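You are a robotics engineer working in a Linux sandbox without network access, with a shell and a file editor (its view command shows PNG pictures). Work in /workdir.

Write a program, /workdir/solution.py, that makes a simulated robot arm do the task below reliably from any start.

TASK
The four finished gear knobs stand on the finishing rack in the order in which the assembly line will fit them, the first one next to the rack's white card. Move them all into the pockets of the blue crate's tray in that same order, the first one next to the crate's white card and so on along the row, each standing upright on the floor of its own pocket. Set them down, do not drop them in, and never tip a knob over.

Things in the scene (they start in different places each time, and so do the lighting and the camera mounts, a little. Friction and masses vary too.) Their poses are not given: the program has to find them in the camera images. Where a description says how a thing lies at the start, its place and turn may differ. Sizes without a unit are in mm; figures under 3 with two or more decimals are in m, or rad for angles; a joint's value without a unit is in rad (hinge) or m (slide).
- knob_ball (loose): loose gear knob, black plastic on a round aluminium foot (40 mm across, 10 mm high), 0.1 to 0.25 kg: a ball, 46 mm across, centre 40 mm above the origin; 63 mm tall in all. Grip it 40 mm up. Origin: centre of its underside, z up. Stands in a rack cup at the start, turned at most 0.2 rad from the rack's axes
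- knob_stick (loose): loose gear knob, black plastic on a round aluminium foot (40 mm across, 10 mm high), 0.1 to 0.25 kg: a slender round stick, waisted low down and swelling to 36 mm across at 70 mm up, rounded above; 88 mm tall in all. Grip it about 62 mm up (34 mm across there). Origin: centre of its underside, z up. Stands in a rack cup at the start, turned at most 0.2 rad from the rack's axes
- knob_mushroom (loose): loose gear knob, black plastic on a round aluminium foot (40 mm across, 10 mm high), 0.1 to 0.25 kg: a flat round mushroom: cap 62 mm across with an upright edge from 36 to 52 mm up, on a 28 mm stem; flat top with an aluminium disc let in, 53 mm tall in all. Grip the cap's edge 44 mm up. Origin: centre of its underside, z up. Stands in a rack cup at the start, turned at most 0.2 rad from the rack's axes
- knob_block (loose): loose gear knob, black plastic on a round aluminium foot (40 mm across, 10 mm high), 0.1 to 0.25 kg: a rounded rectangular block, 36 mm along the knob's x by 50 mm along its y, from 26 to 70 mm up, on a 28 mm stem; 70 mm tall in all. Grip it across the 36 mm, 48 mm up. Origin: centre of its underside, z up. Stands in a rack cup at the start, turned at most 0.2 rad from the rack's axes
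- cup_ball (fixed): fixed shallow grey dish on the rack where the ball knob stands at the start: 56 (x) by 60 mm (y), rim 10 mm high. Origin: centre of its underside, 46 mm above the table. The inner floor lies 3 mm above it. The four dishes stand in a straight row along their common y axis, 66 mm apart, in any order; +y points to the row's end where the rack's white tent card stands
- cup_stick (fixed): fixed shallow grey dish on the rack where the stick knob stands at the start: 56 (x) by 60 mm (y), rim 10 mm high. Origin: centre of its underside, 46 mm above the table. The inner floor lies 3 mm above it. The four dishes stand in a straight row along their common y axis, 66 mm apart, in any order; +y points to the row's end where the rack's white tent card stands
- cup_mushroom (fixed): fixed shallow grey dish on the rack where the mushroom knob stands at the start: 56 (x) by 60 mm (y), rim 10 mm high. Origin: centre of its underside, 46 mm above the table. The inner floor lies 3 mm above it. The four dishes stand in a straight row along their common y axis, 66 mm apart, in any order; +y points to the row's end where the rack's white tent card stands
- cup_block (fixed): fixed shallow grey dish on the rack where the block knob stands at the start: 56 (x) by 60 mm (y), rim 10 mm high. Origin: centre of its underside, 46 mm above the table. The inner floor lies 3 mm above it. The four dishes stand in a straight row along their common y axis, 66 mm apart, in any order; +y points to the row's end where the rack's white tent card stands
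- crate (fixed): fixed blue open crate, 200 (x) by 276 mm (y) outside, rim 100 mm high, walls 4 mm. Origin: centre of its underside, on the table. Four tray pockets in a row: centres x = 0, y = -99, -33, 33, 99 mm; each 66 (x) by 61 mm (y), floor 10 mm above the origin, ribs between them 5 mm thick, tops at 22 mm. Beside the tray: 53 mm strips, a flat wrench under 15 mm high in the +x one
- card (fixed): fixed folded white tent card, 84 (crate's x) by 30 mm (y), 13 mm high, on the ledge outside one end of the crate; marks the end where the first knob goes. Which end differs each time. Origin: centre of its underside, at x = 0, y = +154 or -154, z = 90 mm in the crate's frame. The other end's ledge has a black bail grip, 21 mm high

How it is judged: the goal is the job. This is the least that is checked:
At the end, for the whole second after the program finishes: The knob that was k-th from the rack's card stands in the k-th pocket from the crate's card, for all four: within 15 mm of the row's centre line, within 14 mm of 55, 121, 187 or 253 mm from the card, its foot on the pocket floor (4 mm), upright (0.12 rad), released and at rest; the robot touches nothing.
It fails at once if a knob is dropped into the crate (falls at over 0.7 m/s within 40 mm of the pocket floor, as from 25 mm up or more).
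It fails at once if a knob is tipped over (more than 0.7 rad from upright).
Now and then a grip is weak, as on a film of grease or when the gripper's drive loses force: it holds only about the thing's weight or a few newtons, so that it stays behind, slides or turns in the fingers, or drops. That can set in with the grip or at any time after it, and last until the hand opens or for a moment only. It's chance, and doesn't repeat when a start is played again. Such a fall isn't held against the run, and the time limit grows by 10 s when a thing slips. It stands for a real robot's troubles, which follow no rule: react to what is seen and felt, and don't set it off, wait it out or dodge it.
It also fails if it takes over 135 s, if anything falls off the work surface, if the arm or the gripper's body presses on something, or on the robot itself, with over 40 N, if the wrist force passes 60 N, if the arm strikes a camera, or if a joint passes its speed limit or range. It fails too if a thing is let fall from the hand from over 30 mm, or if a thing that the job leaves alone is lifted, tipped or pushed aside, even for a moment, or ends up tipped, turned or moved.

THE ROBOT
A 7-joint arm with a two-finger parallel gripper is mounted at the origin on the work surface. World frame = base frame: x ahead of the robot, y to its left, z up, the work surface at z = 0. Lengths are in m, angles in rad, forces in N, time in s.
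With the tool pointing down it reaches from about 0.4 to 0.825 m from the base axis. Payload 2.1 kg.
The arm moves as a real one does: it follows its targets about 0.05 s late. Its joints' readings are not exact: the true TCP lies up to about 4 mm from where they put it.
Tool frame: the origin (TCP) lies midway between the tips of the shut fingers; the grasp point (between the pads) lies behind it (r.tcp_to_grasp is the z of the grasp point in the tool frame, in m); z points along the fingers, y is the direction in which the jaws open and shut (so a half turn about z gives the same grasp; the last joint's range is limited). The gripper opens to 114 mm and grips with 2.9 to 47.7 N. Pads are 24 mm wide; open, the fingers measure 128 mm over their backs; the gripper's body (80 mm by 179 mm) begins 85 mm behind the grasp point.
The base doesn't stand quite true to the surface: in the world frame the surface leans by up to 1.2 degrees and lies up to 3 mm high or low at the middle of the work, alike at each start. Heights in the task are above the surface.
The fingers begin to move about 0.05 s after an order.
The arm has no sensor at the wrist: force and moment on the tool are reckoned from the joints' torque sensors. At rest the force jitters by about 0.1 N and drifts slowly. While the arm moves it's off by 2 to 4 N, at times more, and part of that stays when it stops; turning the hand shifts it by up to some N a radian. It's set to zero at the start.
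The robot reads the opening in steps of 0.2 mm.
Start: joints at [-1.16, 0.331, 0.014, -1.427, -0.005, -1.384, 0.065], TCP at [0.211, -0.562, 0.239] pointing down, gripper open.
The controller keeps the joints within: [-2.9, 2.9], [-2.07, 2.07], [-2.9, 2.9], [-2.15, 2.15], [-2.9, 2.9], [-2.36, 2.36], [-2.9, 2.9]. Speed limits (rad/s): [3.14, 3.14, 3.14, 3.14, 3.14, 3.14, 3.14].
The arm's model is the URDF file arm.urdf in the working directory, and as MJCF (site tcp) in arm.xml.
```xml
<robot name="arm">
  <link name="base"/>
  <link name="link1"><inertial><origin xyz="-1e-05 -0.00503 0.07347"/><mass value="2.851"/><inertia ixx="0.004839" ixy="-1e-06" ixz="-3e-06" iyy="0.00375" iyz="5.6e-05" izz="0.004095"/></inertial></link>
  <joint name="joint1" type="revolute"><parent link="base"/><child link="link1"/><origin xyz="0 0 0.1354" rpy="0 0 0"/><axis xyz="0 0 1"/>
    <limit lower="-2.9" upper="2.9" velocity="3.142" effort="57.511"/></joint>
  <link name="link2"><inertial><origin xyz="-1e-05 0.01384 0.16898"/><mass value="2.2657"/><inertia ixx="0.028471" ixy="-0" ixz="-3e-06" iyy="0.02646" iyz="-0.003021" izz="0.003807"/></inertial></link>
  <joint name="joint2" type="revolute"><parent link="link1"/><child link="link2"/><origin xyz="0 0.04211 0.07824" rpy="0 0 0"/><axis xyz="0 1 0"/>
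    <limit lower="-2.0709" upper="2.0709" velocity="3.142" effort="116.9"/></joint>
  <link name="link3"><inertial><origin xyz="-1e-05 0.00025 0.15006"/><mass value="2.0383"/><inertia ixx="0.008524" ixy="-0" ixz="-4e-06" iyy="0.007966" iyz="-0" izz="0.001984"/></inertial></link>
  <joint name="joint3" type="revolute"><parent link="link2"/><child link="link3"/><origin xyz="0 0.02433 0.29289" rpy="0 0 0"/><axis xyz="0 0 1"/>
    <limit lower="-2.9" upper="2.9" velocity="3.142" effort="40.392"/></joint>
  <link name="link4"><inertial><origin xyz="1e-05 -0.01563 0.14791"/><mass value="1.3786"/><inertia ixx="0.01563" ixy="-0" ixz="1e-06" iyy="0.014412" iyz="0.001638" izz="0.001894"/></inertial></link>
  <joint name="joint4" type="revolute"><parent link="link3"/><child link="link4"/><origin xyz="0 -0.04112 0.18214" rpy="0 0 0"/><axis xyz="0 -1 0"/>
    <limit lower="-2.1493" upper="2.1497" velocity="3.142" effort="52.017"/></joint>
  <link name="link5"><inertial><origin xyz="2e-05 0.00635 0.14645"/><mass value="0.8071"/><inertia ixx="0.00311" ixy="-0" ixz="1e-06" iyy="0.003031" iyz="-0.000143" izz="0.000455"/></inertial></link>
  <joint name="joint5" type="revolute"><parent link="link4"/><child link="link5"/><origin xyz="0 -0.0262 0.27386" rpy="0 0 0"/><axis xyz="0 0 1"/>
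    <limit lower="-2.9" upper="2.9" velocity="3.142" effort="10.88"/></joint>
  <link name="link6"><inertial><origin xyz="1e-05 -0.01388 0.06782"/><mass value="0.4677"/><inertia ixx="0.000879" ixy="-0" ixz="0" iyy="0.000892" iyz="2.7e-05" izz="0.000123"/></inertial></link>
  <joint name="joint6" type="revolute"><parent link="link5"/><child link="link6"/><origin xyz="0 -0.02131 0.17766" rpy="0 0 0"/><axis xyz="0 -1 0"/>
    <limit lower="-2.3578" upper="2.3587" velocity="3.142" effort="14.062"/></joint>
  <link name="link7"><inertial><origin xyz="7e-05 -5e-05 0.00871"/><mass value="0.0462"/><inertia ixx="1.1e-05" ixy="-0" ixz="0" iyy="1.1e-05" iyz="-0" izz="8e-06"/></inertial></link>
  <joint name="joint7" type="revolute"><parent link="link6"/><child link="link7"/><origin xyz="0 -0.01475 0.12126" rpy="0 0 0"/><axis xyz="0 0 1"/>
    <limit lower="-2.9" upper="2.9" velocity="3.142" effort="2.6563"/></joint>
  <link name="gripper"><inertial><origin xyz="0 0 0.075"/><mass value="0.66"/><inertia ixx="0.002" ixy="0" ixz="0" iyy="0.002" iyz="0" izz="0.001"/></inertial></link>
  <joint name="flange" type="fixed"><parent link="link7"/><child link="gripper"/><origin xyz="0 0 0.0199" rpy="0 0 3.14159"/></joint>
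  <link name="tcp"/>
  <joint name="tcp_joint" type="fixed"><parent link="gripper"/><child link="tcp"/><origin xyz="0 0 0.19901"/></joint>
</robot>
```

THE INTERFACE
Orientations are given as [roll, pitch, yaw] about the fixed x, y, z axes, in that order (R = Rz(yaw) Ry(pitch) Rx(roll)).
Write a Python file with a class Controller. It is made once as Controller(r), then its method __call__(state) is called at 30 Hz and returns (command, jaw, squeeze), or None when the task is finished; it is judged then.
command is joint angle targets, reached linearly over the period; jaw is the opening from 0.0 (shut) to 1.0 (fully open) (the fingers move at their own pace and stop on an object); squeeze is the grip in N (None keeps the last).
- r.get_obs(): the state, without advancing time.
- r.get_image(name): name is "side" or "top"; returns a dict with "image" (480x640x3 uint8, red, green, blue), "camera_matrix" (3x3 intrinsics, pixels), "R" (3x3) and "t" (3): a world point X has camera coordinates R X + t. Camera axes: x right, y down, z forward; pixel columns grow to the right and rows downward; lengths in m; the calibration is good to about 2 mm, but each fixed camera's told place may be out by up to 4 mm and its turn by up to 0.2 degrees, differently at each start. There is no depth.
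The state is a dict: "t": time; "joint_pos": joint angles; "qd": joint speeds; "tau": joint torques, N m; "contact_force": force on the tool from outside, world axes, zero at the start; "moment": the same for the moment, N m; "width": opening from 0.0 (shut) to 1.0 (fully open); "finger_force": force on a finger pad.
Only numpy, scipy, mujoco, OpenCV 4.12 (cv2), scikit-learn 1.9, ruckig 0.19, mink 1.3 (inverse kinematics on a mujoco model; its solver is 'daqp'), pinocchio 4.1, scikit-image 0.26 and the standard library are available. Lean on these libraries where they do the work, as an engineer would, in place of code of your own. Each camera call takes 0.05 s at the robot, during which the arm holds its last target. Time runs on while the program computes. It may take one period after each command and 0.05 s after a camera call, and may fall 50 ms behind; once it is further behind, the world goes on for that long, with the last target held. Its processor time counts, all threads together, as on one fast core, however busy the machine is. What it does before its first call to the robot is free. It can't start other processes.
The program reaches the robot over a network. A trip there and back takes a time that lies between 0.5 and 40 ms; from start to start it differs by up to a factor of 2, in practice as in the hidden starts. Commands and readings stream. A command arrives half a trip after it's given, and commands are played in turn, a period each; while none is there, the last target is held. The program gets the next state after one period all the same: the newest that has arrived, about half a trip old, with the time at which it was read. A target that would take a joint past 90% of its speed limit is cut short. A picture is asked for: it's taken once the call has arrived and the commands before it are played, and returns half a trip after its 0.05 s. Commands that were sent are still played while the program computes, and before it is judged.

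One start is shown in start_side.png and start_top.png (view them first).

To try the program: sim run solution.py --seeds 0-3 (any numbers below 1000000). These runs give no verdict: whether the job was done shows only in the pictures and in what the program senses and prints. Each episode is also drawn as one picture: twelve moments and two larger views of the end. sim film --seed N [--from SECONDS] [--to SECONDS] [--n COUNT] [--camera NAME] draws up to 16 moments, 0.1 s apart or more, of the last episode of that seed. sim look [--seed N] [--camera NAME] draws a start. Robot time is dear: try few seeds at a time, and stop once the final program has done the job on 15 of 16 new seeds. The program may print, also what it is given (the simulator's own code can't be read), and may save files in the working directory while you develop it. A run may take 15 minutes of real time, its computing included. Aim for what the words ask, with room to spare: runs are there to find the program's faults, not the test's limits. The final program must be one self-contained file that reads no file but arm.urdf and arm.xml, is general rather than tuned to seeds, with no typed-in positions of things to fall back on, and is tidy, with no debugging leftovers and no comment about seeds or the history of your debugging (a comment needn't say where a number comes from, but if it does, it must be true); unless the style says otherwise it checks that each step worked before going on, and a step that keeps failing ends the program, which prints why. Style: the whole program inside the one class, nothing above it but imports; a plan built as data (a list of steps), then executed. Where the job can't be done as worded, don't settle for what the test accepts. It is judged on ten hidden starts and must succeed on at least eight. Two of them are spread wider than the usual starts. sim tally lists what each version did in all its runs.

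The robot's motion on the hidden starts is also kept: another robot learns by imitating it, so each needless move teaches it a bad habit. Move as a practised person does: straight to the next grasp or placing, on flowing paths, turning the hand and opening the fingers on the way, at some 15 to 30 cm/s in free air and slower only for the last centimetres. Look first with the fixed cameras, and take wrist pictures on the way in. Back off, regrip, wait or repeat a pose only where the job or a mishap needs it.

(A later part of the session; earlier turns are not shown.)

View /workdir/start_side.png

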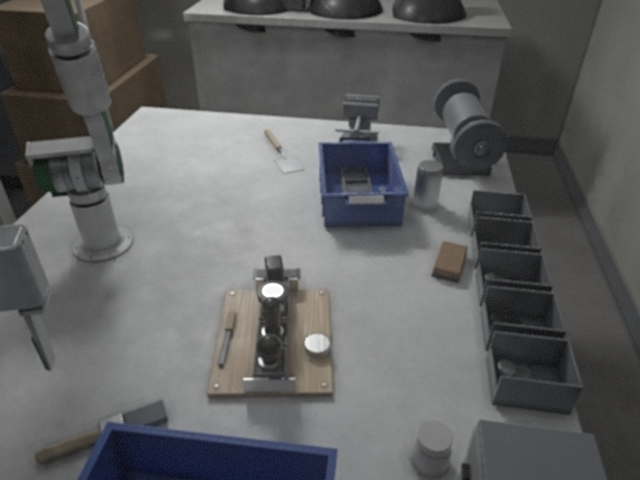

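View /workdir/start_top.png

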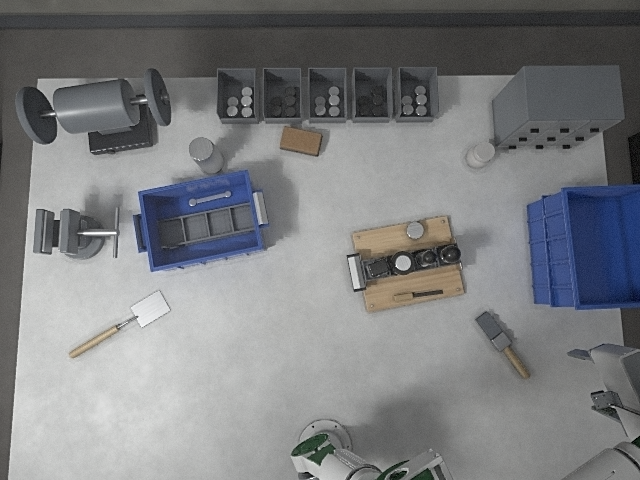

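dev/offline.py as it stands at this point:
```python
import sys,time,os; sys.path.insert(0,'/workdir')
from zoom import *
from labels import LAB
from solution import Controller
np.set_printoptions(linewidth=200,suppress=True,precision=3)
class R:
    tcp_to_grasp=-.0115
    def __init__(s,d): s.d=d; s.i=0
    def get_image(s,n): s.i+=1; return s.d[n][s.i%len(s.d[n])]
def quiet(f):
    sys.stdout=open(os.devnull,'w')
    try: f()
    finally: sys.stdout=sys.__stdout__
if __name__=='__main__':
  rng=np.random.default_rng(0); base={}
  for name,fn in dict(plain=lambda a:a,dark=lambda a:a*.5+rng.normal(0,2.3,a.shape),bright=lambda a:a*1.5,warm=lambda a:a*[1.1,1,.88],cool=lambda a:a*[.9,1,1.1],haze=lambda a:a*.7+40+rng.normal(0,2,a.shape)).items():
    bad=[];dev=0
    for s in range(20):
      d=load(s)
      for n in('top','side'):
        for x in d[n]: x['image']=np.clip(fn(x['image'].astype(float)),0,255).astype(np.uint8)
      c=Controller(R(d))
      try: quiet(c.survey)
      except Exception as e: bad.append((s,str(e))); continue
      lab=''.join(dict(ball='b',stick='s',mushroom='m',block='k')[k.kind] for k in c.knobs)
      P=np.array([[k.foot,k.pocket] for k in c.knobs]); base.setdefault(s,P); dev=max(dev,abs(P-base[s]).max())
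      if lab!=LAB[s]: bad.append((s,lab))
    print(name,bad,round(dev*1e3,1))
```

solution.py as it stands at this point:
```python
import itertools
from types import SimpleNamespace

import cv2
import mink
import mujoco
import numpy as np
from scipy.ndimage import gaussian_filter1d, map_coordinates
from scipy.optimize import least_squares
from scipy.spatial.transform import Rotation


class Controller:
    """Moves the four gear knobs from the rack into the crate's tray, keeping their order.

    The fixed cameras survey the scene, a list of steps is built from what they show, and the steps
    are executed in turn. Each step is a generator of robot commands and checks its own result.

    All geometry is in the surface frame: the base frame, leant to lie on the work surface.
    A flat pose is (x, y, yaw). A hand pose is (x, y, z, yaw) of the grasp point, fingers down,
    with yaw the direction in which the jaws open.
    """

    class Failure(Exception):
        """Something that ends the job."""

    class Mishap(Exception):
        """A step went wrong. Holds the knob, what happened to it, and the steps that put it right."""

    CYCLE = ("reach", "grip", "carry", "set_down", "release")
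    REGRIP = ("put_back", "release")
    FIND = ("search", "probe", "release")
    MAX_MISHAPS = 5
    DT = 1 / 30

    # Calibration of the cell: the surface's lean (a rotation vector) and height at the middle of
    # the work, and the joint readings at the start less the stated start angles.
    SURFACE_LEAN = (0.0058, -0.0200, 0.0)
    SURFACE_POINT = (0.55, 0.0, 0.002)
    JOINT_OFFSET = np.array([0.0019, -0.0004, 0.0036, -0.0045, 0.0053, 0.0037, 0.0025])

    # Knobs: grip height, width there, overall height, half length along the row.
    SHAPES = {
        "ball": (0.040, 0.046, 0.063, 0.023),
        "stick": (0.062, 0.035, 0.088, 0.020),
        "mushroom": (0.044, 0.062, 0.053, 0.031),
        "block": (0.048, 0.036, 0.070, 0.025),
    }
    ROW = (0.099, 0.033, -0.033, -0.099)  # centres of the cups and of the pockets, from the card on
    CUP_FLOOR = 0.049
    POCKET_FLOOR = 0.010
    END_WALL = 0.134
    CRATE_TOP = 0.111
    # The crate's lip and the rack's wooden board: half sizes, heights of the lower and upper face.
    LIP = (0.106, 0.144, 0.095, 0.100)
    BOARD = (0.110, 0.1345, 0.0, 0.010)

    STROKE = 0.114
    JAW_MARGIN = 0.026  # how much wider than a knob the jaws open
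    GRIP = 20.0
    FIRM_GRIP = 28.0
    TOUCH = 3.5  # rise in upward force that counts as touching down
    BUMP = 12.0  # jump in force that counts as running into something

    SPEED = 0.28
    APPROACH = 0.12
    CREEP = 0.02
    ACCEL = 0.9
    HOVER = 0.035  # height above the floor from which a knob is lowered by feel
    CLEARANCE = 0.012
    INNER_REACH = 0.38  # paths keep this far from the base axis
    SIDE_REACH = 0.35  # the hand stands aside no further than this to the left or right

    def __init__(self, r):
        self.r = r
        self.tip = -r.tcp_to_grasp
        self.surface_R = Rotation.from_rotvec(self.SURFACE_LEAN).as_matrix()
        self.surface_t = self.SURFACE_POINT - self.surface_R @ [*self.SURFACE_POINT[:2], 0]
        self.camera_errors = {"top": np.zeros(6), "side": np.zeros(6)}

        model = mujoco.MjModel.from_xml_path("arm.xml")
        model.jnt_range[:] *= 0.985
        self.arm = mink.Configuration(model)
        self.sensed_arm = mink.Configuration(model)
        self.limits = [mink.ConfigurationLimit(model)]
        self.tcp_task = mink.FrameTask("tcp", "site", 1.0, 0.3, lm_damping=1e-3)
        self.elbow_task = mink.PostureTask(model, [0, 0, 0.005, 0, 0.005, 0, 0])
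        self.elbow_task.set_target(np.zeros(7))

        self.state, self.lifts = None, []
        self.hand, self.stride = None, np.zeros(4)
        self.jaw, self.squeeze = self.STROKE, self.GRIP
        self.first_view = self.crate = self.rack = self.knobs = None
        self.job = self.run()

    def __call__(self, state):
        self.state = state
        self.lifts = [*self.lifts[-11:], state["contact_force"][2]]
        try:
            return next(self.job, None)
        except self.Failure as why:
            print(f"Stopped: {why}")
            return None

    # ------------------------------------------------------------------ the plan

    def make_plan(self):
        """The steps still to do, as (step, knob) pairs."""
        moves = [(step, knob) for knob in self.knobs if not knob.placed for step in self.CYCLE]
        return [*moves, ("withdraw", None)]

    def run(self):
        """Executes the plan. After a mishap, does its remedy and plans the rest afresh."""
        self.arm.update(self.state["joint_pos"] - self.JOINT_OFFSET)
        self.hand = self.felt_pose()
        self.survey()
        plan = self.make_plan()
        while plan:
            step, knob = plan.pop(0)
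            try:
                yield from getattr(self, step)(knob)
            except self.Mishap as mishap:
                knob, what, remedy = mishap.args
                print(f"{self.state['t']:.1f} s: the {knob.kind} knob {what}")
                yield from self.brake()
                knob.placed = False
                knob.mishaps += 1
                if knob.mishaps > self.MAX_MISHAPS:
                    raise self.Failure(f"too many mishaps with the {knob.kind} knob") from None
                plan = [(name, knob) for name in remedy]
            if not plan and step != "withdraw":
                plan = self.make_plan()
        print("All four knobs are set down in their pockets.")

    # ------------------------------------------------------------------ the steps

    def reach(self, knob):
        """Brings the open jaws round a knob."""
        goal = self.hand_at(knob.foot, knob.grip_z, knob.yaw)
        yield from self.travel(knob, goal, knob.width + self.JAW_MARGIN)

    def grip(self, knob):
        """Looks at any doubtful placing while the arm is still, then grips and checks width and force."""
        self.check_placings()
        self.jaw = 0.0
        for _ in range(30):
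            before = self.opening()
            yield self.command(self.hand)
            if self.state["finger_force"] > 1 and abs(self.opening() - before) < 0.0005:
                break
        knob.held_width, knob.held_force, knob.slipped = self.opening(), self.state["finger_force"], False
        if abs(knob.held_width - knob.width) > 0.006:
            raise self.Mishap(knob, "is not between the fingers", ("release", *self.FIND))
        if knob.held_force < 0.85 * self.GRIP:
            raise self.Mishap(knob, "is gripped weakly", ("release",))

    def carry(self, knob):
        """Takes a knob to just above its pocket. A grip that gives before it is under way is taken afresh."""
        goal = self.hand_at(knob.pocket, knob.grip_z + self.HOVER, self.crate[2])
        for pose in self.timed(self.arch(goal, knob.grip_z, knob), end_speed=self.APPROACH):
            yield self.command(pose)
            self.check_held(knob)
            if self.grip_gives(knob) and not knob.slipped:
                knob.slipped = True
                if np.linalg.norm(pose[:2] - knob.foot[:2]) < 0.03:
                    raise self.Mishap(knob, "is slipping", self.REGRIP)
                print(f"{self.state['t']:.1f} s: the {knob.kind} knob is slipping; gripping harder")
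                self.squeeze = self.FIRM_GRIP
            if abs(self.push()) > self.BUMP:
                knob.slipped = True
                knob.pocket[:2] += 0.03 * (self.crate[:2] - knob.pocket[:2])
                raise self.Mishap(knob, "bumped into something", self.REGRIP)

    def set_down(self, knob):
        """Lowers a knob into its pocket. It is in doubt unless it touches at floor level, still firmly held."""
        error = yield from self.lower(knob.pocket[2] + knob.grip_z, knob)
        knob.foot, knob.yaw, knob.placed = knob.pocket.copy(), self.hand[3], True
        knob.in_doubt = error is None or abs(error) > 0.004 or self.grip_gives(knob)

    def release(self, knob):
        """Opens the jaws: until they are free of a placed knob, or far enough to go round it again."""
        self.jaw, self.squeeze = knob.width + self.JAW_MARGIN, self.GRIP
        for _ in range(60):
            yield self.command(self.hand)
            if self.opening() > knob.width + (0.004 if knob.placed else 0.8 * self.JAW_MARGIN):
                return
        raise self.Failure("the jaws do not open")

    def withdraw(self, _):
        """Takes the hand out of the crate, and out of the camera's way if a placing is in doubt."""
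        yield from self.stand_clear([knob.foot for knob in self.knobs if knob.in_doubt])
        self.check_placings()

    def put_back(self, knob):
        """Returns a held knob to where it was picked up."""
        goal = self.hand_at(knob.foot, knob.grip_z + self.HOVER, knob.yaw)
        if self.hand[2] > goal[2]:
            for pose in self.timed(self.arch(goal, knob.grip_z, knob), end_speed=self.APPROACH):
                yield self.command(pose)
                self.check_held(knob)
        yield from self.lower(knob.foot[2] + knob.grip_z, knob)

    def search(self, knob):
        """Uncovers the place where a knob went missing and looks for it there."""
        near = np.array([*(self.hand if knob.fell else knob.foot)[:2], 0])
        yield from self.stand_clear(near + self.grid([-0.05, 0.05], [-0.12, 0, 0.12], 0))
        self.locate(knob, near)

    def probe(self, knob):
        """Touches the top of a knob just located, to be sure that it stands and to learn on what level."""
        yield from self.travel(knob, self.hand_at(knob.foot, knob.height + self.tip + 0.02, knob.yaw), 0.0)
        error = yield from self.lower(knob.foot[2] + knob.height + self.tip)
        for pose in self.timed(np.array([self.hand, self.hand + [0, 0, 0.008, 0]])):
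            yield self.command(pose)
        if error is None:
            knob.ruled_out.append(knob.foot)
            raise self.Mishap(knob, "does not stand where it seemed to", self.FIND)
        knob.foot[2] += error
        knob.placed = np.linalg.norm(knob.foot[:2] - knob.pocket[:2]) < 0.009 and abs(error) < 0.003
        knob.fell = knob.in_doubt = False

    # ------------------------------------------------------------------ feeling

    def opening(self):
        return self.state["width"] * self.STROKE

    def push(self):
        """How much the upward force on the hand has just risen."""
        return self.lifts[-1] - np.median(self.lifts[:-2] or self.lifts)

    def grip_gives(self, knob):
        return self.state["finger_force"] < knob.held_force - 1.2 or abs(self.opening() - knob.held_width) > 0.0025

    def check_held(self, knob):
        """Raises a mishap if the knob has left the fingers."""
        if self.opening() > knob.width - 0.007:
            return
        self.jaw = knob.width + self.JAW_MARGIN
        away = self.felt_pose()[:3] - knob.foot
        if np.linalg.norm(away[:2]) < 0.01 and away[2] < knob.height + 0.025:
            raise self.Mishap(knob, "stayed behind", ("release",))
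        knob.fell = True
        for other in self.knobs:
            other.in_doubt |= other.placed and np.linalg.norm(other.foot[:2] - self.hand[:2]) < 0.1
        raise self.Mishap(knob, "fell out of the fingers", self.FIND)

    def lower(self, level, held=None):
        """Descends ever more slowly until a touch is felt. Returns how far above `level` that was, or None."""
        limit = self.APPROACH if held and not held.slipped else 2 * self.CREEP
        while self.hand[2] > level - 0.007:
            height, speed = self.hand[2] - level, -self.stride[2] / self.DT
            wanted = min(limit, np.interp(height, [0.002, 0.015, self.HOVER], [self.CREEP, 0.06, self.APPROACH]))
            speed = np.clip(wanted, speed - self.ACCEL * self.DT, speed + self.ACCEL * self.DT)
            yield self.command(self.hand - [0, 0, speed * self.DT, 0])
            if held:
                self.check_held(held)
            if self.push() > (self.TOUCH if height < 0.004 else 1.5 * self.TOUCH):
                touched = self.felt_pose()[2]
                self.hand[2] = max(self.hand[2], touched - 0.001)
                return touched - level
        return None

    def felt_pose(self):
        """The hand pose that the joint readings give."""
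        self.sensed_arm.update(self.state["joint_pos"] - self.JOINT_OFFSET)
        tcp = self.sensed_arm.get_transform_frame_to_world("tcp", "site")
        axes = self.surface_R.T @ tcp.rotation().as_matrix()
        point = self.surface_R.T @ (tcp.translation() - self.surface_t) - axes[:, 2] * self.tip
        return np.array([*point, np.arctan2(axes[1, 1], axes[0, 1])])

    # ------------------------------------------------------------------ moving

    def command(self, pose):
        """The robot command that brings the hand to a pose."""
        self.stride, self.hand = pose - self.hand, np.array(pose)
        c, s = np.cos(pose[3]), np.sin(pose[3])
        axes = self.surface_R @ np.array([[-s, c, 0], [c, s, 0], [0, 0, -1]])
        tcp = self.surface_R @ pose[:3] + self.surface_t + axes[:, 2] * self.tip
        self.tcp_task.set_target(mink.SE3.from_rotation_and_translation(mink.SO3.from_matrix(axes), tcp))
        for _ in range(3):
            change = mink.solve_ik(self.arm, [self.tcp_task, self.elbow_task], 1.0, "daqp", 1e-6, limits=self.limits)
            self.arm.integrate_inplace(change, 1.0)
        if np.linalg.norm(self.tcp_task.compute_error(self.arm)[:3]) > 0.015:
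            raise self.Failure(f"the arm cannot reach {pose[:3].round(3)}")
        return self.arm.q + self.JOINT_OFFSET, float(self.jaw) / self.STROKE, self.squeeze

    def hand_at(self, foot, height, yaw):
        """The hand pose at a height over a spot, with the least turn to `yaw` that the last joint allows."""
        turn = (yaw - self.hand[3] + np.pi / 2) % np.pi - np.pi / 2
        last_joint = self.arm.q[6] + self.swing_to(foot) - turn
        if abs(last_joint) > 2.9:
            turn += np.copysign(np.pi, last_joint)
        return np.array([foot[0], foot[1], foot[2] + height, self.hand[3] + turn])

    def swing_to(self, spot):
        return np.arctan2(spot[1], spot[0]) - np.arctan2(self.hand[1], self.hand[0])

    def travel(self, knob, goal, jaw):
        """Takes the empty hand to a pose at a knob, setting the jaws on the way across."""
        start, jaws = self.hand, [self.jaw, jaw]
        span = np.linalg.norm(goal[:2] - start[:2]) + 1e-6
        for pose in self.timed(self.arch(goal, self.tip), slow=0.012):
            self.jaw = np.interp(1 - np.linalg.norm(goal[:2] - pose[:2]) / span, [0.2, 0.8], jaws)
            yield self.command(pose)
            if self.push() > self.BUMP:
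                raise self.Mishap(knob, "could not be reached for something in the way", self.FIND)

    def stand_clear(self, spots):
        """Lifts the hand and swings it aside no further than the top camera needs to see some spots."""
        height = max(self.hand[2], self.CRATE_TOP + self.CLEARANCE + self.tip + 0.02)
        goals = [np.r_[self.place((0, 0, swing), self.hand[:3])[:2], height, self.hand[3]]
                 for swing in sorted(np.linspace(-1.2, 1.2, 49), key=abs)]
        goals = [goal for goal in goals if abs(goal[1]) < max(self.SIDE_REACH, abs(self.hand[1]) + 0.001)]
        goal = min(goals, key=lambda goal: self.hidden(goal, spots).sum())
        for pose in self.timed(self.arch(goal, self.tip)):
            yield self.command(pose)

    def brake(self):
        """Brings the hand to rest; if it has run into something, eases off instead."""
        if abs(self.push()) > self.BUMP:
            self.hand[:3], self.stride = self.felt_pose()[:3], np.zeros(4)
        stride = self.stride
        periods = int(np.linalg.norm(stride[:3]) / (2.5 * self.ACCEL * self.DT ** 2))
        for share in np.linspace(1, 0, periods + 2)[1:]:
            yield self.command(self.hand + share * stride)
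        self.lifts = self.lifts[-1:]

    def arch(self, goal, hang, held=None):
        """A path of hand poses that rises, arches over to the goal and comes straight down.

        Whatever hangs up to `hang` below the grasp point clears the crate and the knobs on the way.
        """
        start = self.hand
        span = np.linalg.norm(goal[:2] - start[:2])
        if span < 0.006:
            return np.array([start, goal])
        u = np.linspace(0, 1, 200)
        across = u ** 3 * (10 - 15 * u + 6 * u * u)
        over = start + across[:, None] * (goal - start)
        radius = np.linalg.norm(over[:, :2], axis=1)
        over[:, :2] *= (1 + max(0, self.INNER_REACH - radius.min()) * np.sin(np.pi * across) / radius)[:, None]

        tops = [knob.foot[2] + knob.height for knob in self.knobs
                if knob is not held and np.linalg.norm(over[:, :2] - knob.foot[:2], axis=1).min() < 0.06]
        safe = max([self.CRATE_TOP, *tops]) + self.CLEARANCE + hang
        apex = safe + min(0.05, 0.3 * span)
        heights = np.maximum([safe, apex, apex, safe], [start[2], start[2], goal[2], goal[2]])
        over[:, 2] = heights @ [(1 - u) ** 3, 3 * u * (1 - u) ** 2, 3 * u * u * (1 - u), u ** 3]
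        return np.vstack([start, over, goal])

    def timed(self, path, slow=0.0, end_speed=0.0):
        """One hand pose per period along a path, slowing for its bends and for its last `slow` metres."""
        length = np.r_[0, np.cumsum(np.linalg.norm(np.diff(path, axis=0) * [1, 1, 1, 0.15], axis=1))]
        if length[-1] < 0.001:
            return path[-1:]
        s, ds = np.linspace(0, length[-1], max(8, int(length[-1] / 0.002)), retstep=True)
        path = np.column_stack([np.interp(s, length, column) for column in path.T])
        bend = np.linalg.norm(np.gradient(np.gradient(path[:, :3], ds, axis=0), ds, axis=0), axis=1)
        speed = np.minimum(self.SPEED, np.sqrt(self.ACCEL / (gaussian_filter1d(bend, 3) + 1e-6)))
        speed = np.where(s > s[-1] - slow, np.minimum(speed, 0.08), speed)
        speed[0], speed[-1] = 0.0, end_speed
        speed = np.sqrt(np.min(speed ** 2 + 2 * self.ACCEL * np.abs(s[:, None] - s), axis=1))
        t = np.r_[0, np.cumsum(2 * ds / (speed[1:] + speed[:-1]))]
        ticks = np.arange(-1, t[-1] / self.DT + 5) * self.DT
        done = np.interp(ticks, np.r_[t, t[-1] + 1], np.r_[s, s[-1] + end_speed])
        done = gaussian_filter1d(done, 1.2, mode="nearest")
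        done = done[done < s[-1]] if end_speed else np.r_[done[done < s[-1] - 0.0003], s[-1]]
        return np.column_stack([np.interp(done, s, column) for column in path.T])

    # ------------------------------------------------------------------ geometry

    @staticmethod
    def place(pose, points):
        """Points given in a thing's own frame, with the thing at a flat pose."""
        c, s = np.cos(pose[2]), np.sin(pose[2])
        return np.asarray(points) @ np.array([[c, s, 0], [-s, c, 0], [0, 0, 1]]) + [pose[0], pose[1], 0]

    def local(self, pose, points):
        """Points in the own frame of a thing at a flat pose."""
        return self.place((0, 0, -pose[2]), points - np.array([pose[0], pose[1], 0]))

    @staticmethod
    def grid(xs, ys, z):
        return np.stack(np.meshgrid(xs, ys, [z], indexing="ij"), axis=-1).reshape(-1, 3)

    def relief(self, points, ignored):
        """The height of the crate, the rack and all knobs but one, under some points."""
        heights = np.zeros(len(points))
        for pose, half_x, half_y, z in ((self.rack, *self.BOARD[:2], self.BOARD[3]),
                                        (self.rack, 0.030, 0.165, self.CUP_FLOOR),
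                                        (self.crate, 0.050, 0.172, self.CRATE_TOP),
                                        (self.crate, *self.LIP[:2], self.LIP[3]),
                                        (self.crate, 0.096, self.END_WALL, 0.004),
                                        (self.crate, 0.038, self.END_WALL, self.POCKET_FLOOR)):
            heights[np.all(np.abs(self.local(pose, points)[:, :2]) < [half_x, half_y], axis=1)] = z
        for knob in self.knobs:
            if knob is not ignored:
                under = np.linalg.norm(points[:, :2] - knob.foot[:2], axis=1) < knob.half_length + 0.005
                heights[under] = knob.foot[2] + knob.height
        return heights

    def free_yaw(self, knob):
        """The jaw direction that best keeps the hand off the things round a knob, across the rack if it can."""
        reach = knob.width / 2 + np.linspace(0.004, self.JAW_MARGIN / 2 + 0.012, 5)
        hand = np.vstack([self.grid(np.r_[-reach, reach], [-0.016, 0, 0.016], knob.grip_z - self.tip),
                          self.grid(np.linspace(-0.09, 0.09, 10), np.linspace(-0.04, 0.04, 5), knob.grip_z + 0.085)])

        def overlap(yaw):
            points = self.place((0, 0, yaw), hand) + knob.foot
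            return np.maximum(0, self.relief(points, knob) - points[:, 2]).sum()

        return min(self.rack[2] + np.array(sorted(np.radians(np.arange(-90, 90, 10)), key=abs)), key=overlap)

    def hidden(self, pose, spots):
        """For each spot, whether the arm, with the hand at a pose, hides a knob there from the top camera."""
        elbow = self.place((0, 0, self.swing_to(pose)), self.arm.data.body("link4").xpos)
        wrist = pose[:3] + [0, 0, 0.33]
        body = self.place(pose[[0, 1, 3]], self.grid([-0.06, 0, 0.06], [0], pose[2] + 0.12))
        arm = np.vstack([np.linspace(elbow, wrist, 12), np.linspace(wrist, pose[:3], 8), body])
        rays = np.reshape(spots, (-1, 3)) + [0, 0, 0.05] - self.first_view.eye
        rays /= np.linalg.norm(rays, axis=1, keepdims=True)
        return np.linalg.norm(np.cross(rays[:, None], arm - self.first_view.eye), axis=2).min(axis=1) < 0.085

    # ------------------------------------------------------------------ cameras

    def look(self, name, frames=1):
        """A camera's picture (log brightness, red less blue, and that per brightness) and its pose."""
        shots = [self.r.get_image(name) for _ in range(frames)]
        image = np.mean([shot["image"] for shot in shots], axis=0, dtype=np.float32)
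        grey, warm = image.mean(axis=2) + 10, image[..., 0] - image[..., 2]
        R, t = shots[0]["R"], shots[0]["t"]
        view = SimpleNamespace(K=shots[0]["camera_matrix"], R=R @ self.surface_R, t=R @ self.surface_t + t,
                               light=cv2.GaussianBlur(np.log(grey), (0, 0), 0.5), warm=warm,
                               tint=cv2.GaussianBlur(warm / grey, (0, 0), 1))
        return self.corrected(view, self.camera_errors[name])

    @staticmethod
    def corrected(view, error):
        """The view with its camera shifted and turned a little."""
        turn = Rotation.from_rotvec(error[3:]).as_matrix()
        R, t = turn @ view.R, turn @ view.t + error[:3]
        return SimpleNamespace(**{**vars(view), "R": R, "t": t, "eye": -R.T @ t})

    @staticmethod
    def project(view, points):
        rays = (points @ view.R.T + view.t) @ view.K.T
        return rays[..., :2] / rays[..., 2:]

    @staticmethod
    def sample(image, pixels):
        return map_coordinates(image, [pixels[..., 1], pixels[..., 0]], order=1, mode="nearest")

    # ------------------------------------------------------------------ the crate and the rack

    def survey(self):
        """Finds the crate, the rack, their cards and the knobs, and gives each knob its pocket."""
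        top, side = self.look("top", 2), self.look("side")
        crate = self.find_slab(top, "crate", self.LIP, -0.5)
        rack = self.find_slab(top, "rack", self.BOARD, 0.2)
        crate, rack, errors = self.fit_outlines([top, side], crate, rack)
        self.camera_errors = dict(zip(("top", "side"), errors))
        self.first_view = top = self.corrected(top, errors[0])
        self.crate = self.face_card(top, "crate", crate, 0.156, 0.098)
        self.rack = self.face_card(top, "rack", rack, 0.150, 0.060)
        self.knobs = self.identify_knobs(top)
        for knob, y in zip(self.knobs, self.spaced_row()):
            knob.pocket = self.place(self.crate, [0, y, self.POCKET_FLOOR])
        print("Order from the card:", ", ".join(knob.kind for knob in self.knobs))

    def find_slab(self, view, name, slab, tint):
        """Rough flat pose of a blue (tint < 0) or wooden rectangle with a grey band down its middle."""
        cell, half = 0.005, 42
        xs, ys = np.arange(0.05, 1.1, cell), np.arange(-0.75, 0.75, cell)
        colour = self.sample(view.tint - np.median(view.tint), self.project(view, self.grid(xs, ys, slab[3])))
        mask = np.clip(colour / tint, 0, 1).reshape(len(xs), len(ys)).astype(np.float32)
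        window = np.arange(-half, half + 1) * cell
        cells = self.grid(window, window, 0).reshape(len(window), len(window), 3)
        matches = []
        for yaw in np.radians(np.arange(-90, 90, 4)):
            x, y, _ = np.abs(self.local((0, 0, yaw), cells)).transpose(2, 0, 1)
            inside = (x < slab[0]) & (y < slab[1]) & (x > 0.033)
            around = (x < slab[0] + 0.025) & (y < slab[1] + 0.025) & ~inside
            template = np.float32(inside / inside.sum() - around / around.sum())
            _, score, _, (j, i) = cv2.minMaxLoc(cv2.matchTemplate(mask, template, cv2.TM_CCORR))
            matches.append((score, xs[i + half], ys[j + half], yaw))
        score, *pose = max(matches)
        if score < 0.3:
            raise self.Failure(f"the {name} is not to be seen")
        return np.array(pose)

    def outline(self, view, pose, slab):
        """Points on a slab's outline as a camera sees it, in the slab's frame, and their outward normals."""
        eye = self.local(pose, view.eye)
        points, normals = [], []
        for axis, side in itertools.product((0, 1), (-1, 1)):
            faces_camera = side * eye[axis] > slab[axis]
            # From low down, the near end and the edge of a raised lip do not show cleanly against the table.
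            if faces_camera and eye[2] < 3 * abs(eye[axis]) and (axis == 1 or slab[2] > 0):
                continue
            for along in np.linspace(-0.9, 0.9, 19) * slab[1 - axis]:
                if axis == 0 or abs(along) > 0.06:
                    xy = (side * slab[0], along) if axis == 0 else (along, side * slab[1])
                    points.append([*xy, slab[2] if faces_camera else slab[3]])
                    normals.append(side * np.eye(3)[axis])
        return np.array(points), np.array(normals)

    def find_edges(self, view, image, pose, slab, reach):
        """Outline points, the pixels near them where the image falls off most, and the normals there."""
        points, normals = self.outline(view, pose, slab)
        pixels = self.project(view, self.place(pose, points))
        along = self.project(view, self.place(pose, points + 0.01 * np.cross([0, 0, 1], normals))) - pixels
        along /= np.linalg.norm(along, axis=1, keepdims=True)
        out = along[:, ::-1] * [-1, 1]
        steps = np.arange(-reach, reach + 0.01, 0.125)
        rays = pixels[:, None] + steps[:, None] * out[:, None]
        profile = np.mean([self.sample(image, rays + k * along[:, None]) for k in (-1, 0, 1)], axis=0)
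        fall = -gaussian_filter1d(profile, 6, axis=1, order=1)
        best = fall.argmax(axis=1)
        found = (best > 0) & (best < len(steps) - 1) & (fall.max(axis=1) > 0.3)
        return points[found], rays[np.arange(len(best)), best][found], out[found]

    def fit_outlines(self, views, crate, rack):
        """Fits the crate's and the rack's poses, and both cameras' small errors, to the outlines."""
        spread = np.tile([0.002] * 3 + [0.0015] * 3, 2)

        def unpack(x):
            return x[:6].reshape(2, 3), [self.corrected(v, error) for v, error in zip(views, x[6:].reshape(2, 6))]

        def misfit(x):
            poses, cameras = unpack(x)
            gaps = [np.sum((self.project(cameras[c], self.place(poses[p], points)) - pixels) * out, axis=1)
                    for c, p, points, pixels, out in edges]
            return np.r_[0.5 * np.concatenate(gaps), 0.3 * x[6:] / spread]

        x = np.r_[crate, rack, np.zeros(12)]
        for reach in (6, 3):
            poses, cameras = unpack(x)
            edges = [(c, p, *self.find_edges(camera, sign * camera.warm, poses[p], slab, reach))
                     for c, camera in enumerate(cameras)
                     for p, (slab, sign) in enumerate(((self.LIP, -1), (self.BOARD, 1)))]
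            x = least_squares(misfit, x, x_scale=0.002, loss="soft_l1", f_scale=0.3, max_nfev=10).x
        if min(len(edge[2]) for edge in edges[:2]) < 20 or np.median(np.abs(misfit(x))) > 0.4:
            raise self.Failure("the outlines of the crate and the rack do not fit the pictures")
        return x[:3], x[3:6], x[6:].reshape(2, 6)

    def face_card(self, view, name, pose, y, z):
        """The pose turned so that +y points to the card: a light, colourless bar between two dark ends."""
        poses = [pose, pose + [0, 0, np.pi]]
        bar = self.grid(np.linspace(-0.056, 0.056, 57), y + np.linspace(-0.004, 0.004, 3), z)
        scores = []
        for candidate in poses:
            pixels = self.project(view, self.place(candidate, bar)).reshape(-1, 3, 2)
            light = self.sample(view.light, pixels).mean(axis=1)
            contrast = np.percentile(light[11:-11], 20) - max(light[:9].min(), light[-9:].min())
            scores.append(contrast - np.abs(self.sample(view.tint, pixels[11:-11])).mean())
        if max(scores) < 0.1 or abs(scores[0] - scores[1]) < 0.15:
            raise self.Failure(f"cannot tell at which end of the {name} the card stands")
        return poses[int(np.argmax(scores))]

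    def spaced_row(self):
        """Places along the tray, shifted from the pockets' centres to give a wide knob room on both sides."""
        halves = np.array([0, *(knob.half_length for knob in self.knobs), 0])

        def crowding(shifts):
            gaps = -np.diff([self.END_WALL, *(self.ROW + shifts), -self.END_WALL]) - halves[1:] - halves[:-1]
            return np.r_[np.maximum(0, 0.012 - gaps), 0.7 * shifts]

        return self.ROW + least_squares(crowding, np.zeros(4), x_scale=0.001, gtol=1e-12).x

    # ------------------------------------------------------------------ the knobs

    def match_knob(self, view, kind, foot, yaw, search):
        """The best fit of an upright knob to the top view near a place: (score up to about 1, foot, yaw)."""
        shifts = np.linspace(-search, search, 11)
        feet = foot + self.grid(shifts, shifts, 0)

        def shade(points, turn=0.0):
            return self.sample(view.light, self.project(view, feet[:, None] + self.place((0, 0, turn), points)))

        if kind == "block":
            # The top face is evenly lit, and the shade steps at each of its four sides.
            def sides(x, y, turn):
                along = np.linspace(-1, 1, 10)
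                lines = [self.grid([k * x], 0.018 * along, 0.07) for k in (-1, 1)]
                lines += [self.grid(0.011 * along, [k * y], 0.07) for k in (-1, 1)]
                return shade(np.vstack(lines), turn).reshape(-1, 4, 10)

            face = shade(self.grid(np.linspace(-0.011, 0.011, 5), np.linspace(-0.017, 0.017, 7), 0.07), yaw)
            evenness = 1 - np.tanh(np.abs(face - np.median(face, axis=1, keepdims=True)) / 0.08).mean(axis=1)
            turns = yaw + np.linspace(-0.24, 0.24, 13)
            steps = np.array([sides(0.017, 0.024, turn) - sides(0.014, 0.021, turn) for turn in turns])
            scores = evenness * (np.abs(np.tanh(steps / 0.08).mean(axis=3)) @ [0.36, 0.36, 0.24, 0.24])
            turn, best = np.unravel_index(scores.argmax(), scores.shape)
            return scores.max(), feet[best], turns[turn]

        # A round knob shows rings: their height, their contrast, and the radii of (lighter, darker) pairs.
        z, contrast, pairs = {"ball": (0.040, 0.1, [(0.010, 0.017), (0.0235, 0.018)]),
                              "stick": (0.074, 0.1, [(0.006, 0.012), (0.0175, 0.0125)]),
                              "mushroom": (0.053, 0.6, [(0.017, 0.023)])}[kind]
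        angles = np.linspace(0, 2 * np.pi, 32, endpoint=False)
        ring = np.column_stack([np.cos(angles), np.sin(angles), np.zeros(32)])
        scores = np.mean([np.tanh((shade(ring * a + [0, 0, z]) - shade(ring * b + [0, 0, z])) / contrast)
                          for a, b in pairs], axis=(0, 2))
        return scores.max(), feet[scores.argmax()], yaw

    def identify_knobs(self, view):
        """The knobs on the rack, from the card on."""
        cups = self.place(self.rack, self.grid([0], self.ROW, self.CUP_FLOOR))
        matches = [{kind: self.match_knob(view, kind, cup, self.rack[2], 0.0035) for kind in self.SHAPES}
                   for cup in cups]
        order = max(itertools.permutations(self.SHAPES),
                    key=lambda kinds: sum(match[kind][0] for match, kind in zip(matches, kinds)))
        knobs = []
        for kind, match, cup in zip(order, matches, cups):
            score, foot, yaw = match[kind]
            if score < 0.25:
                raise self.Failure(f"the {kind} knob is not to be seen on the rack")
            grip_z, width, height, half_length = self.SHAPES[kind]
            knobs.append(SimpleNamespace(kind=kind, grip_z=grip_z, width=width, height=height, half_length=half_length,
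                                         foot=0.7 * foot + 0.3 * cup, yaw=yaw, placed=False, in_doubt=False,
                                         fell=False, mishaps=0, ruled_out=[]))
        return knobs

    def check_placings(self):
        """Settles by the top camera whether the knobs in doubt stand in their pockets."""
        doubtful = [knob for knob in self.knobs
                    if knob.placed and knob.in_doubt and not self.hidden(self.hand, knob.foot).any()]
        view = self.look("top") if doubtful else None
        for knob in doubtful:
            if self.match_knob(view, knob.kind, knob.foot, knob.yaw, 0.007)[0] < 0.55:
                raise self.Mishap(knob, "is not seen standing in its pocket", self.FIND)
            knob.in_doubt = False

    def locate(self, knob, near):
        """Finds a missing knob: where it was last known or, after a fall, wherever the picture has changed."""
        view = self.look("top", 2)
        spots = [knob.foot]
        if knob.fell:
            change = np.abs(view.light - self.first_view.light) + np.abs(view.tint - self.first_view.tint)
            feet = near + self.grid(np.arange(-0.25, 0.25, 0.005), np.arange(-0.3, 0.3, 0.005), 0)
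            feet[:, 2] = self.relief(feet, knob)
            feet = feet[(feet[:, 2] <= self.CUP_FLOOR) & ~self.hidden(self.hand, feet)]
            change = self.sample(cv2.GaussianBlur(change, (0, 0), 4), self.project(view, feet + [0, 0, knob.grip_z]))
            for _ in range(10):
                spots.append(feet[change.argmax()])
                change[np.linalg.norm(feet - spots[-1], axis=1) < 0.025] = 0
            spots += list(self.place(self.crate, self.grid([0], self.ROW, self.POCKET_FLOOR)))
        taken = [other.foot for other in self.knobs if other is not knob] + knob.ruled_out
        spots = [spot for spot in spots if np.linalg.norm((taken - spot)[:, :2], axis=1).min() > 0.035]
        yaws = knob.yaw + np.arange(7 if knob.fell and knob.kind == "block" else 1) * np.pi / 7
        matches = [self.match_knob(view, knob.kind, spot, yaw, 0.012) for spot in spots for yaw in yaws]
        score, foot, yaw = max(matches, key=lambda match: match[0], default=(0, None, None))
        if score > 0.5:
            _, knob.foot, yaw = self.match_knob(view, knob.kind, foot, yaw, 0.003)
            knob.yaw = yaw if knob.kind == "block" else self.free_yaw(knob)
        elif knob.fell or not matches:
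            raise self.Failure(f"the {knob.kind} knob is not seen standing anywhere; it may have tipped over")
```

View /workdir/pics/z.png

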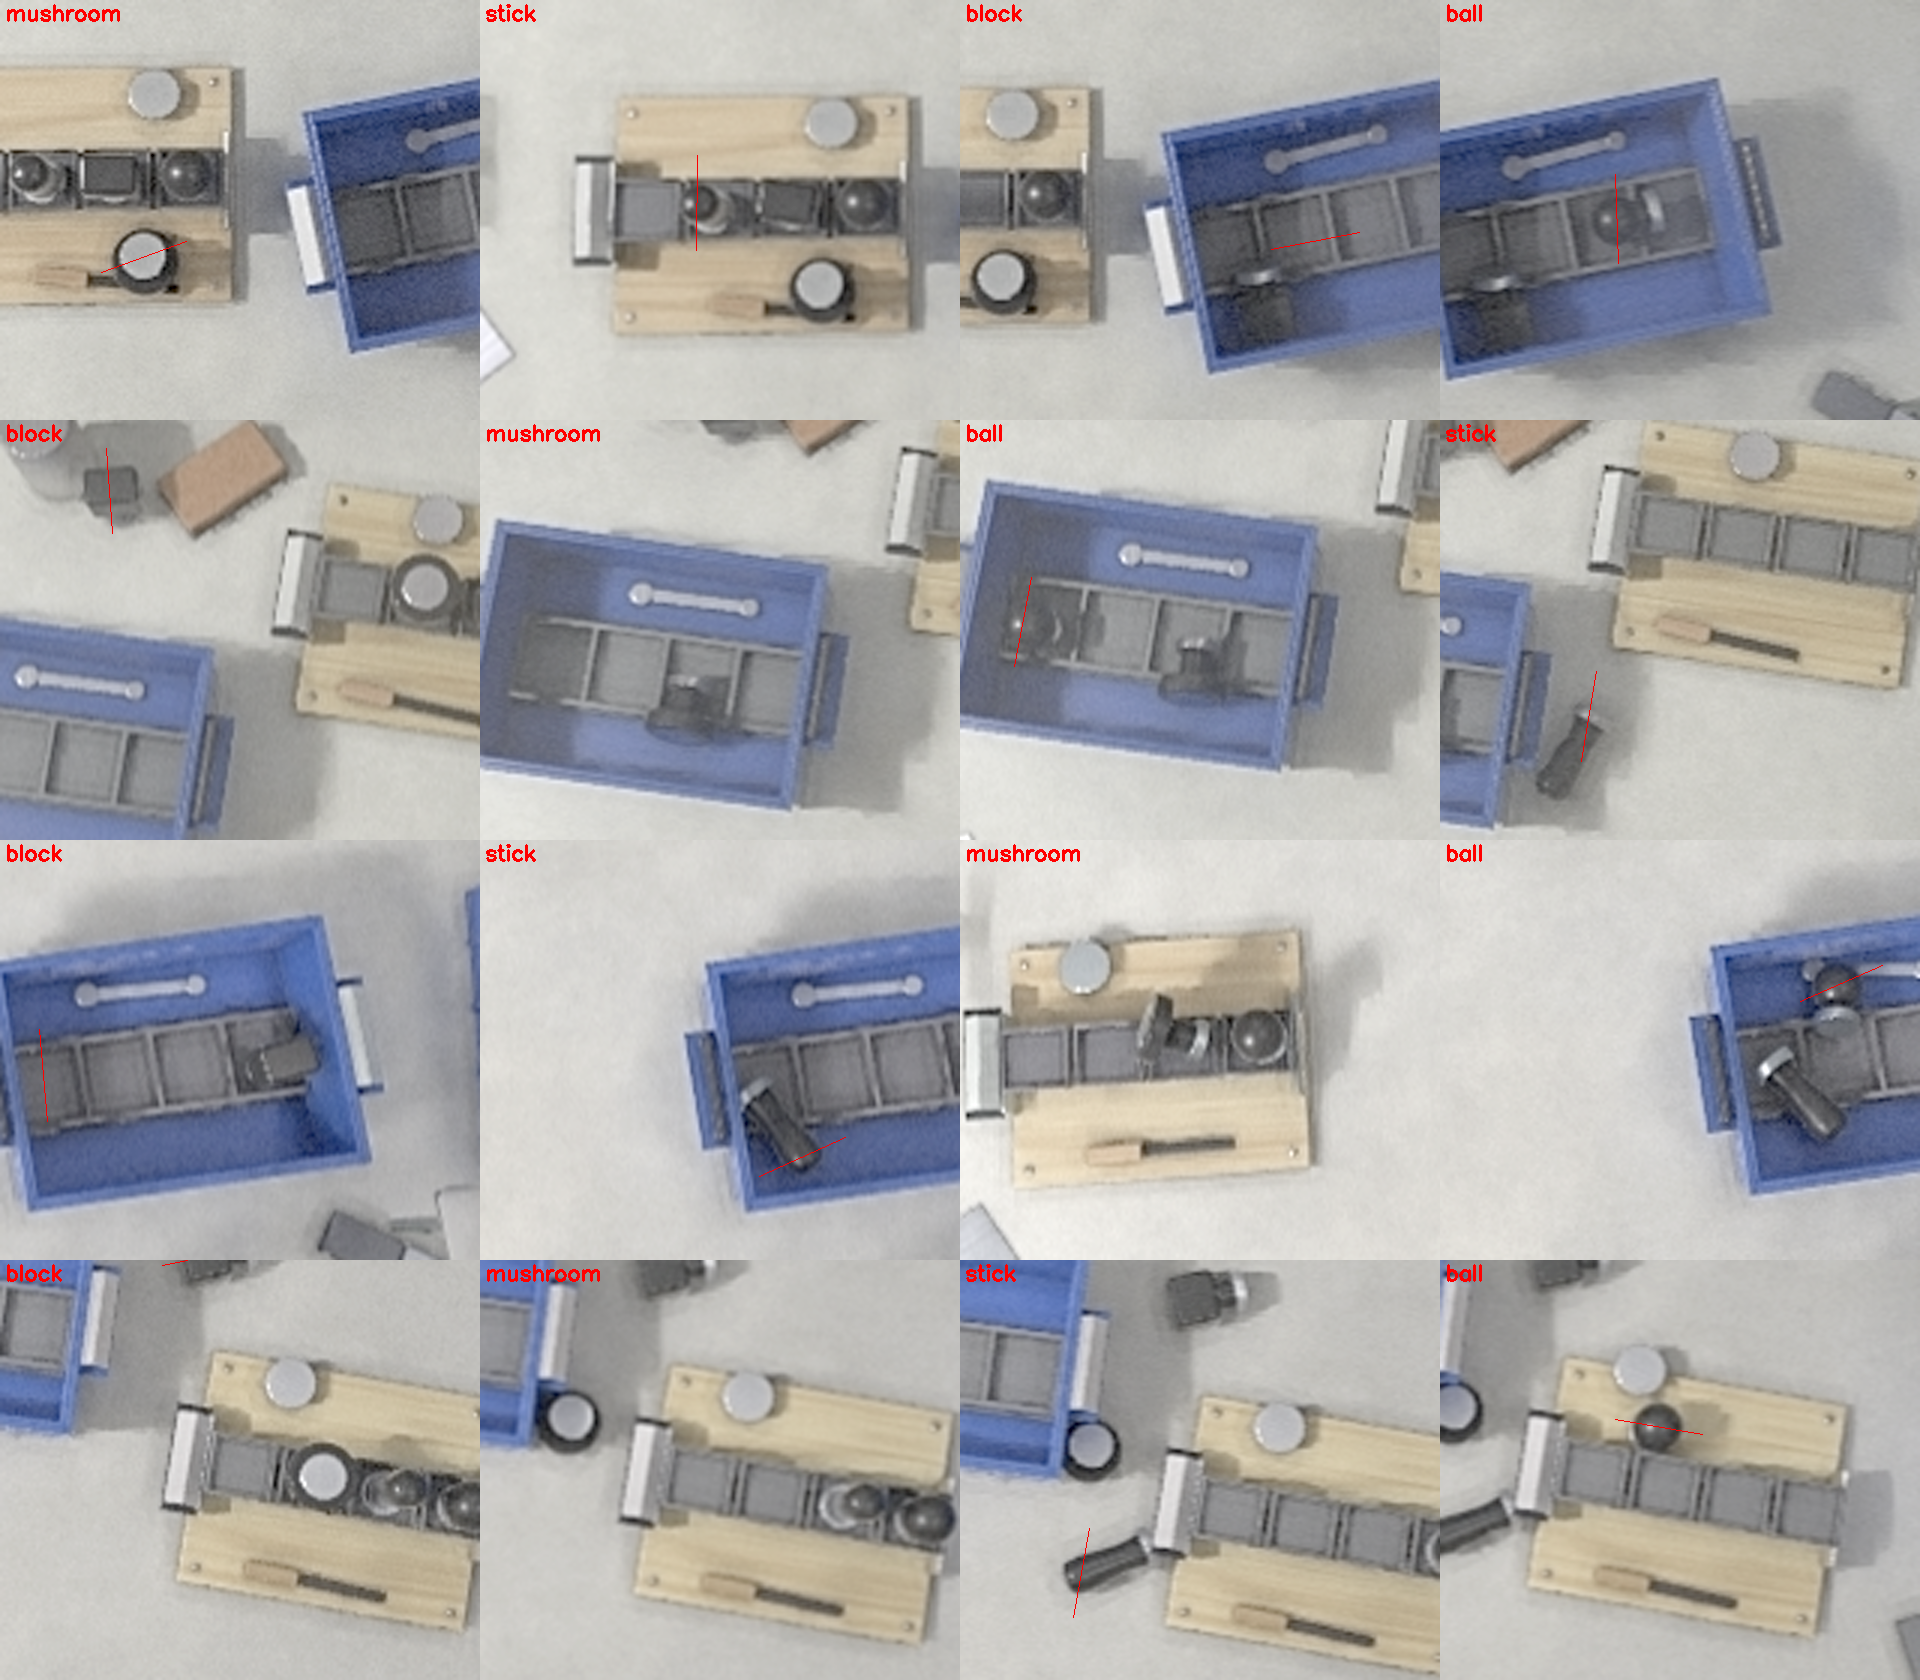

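```bash
cd /workdir; python3 - <<'E'
s=open('solution.py').read()
s=s.replace('''        grey, warm = image.mean(axis=2) + 10, image[..., 0] - image[..., 2]
''','''        balance = np.median(image[::8, ::8, 0] / (image[::8, ::8, 2] + 1))
        grey, warm = image.mean(axis=2) + 10, image[..., 0] - balance * image[..., 2]
''').replace("view.tint - np.median(view.tint)","view.tint")
open('solution.py','w').write(s)
s=open('dev/offline.py').read()
s=s.replace("      if lab!=","      if abs(P-base[s]).max()>.0025: print('  ',name,s,lab,(abs(P-base[s]).max(2).T*1e3).round(1).tolist())\n      if lab!=")
open('dev/offline.py','w').write(s)
E
OMP_NUM_THREADS=1 python3 dev/offline.py
```

```text
plain [] 0.0
   dark 0 bksm [[3.9, 3.9, 3.9, 4.4], [3.0, 3.0, 3.0, 2.9]]
   dark 2 mkbs [[1.4, 2.8, 1.8, 1.3], [1.2, 1.2, 1.2, 1.2]]
   dark 7 mbsk [[1.0, 1.0, 0.5, 2.9], [0.7, 0.6, 0.5, 0.3]]
   dark 9 ksbm [[2.2, 2.7, 2.2, 2.2], [0.9, 1.0, 1.0, 1.1]]
   dark 10 skbm [[1.9, 5.3, 2.8, 2.3], [1.5, 1.5, 1.5, 1.5]]
   dark 17 bmks [[3.8, 4.3, 4.3, 3.8], [4.2, 4.2, 4.2, 4.2]]
   dark 18 bmsk [[1.8, 1.7, 1.6, 4.5], [1.2, 1.2, 1.2, 1.2]]
   dark 19 kmsb [[5.3, 5.3, 4.7, 4.6], [4.2, 4.3, 4.3, 4.3]]
dark [] 5.3
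   bright 0 bksm [[6.8, 6.8, 6.8, 6.9], [7.2, 7.2, 7.2, 7.2]]
   bright 1 bmks [[5.2, 4.7, 4.7, 4.7], [3.5, 3.5, 3.5, 3.5]]
   bright 3 kmsb [[6.0, 6.4, 5.9, 5.4], [4.6, 4.6, 4.6, 4.6]]
   bright 4 smbk [[2.6, 2.1, 2.1, 4.1], [1.7, 1.7, 1.7, 1.7]]
   bright 5 mbsk [[2.7, 3.1, 3.1, 3.0], [3.2, 3.2, 3.2, 3.2]]
   bright 7 mbsk [[4.2, 4.2, 3.6, 3.6], [2.6, 2.6, 2.6, 2.6]]
   bright 8 skmb [[7.4, 7.8, 7.8, 7.8], [8.0, 8.0, 8.0, 8.0]]
   bright 9 ksbm [[6.6, 7.1, 7.1, 6.2], [5.7, 5.7, 5.8, 5.8]]
   bright 10 skbm [[4.5, 4.5, 4.0, 4.4], [4.4, 4.4, 4.4, 4.4]]
   bright 11 skmb [[3.1, 2.1, 2.5, 2.0], [3.1, 3.1, 3.1, 3.1]]
   bright 12 mskb [[3.1, 2.9, 2.8, 3.1], [3.3, 3.3, 3.3, 3.3]]
   bright 13 bskm [[3.0, 3.0, 2.5, 2.9], [2.4, 2.4, 2.4, 2.4]]
   bright 16 smkb [[0.4, 0.5, 3.1, 0.5], [1.2, 1.3, 1.3, 1.3]]
   bright 18 bmsk [[0.6, 0.6, 0.6, 2.9], [0.5, 0.5, 0.5, 0.5]]
   bright 19 kmsb [[4.7, 3.2, 2.8, 2.8], [4.0, 4.0, 4.0, 4.0]]
bright [] 8.0
warm [] 1.3
cool [] 2.0
   haze 6 kbms [[3.4, 2.4, 2.9, 2.9], [2.7, 2.7, 2.7, 2.7]]
   haze 7 mbsk [[1.8, 1.4, 1.4, 3.9], [2.2, 2.2, 2.2, 2.2]]
   haze 9 ksbm [[6.2, 6.3, 6.3, 5.4], [3.1, 3.1, 3.1, 3.1]]
   haze 10 skbm [[2.5, 2.9, 3.4, 3.3], [2.7, 2.7, 2.7, 2.8]]
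   haze 17 bmks [[3.3, 3.3, 3.8, 2.9], [3.4, 3.5, 3.5, 3.5]]
   haze 19 kmsb [[3.4, 3.9, 3.3, 3.3], [2.7, 2.6, 2.6, 2.6]]
haze [] 6.3
```

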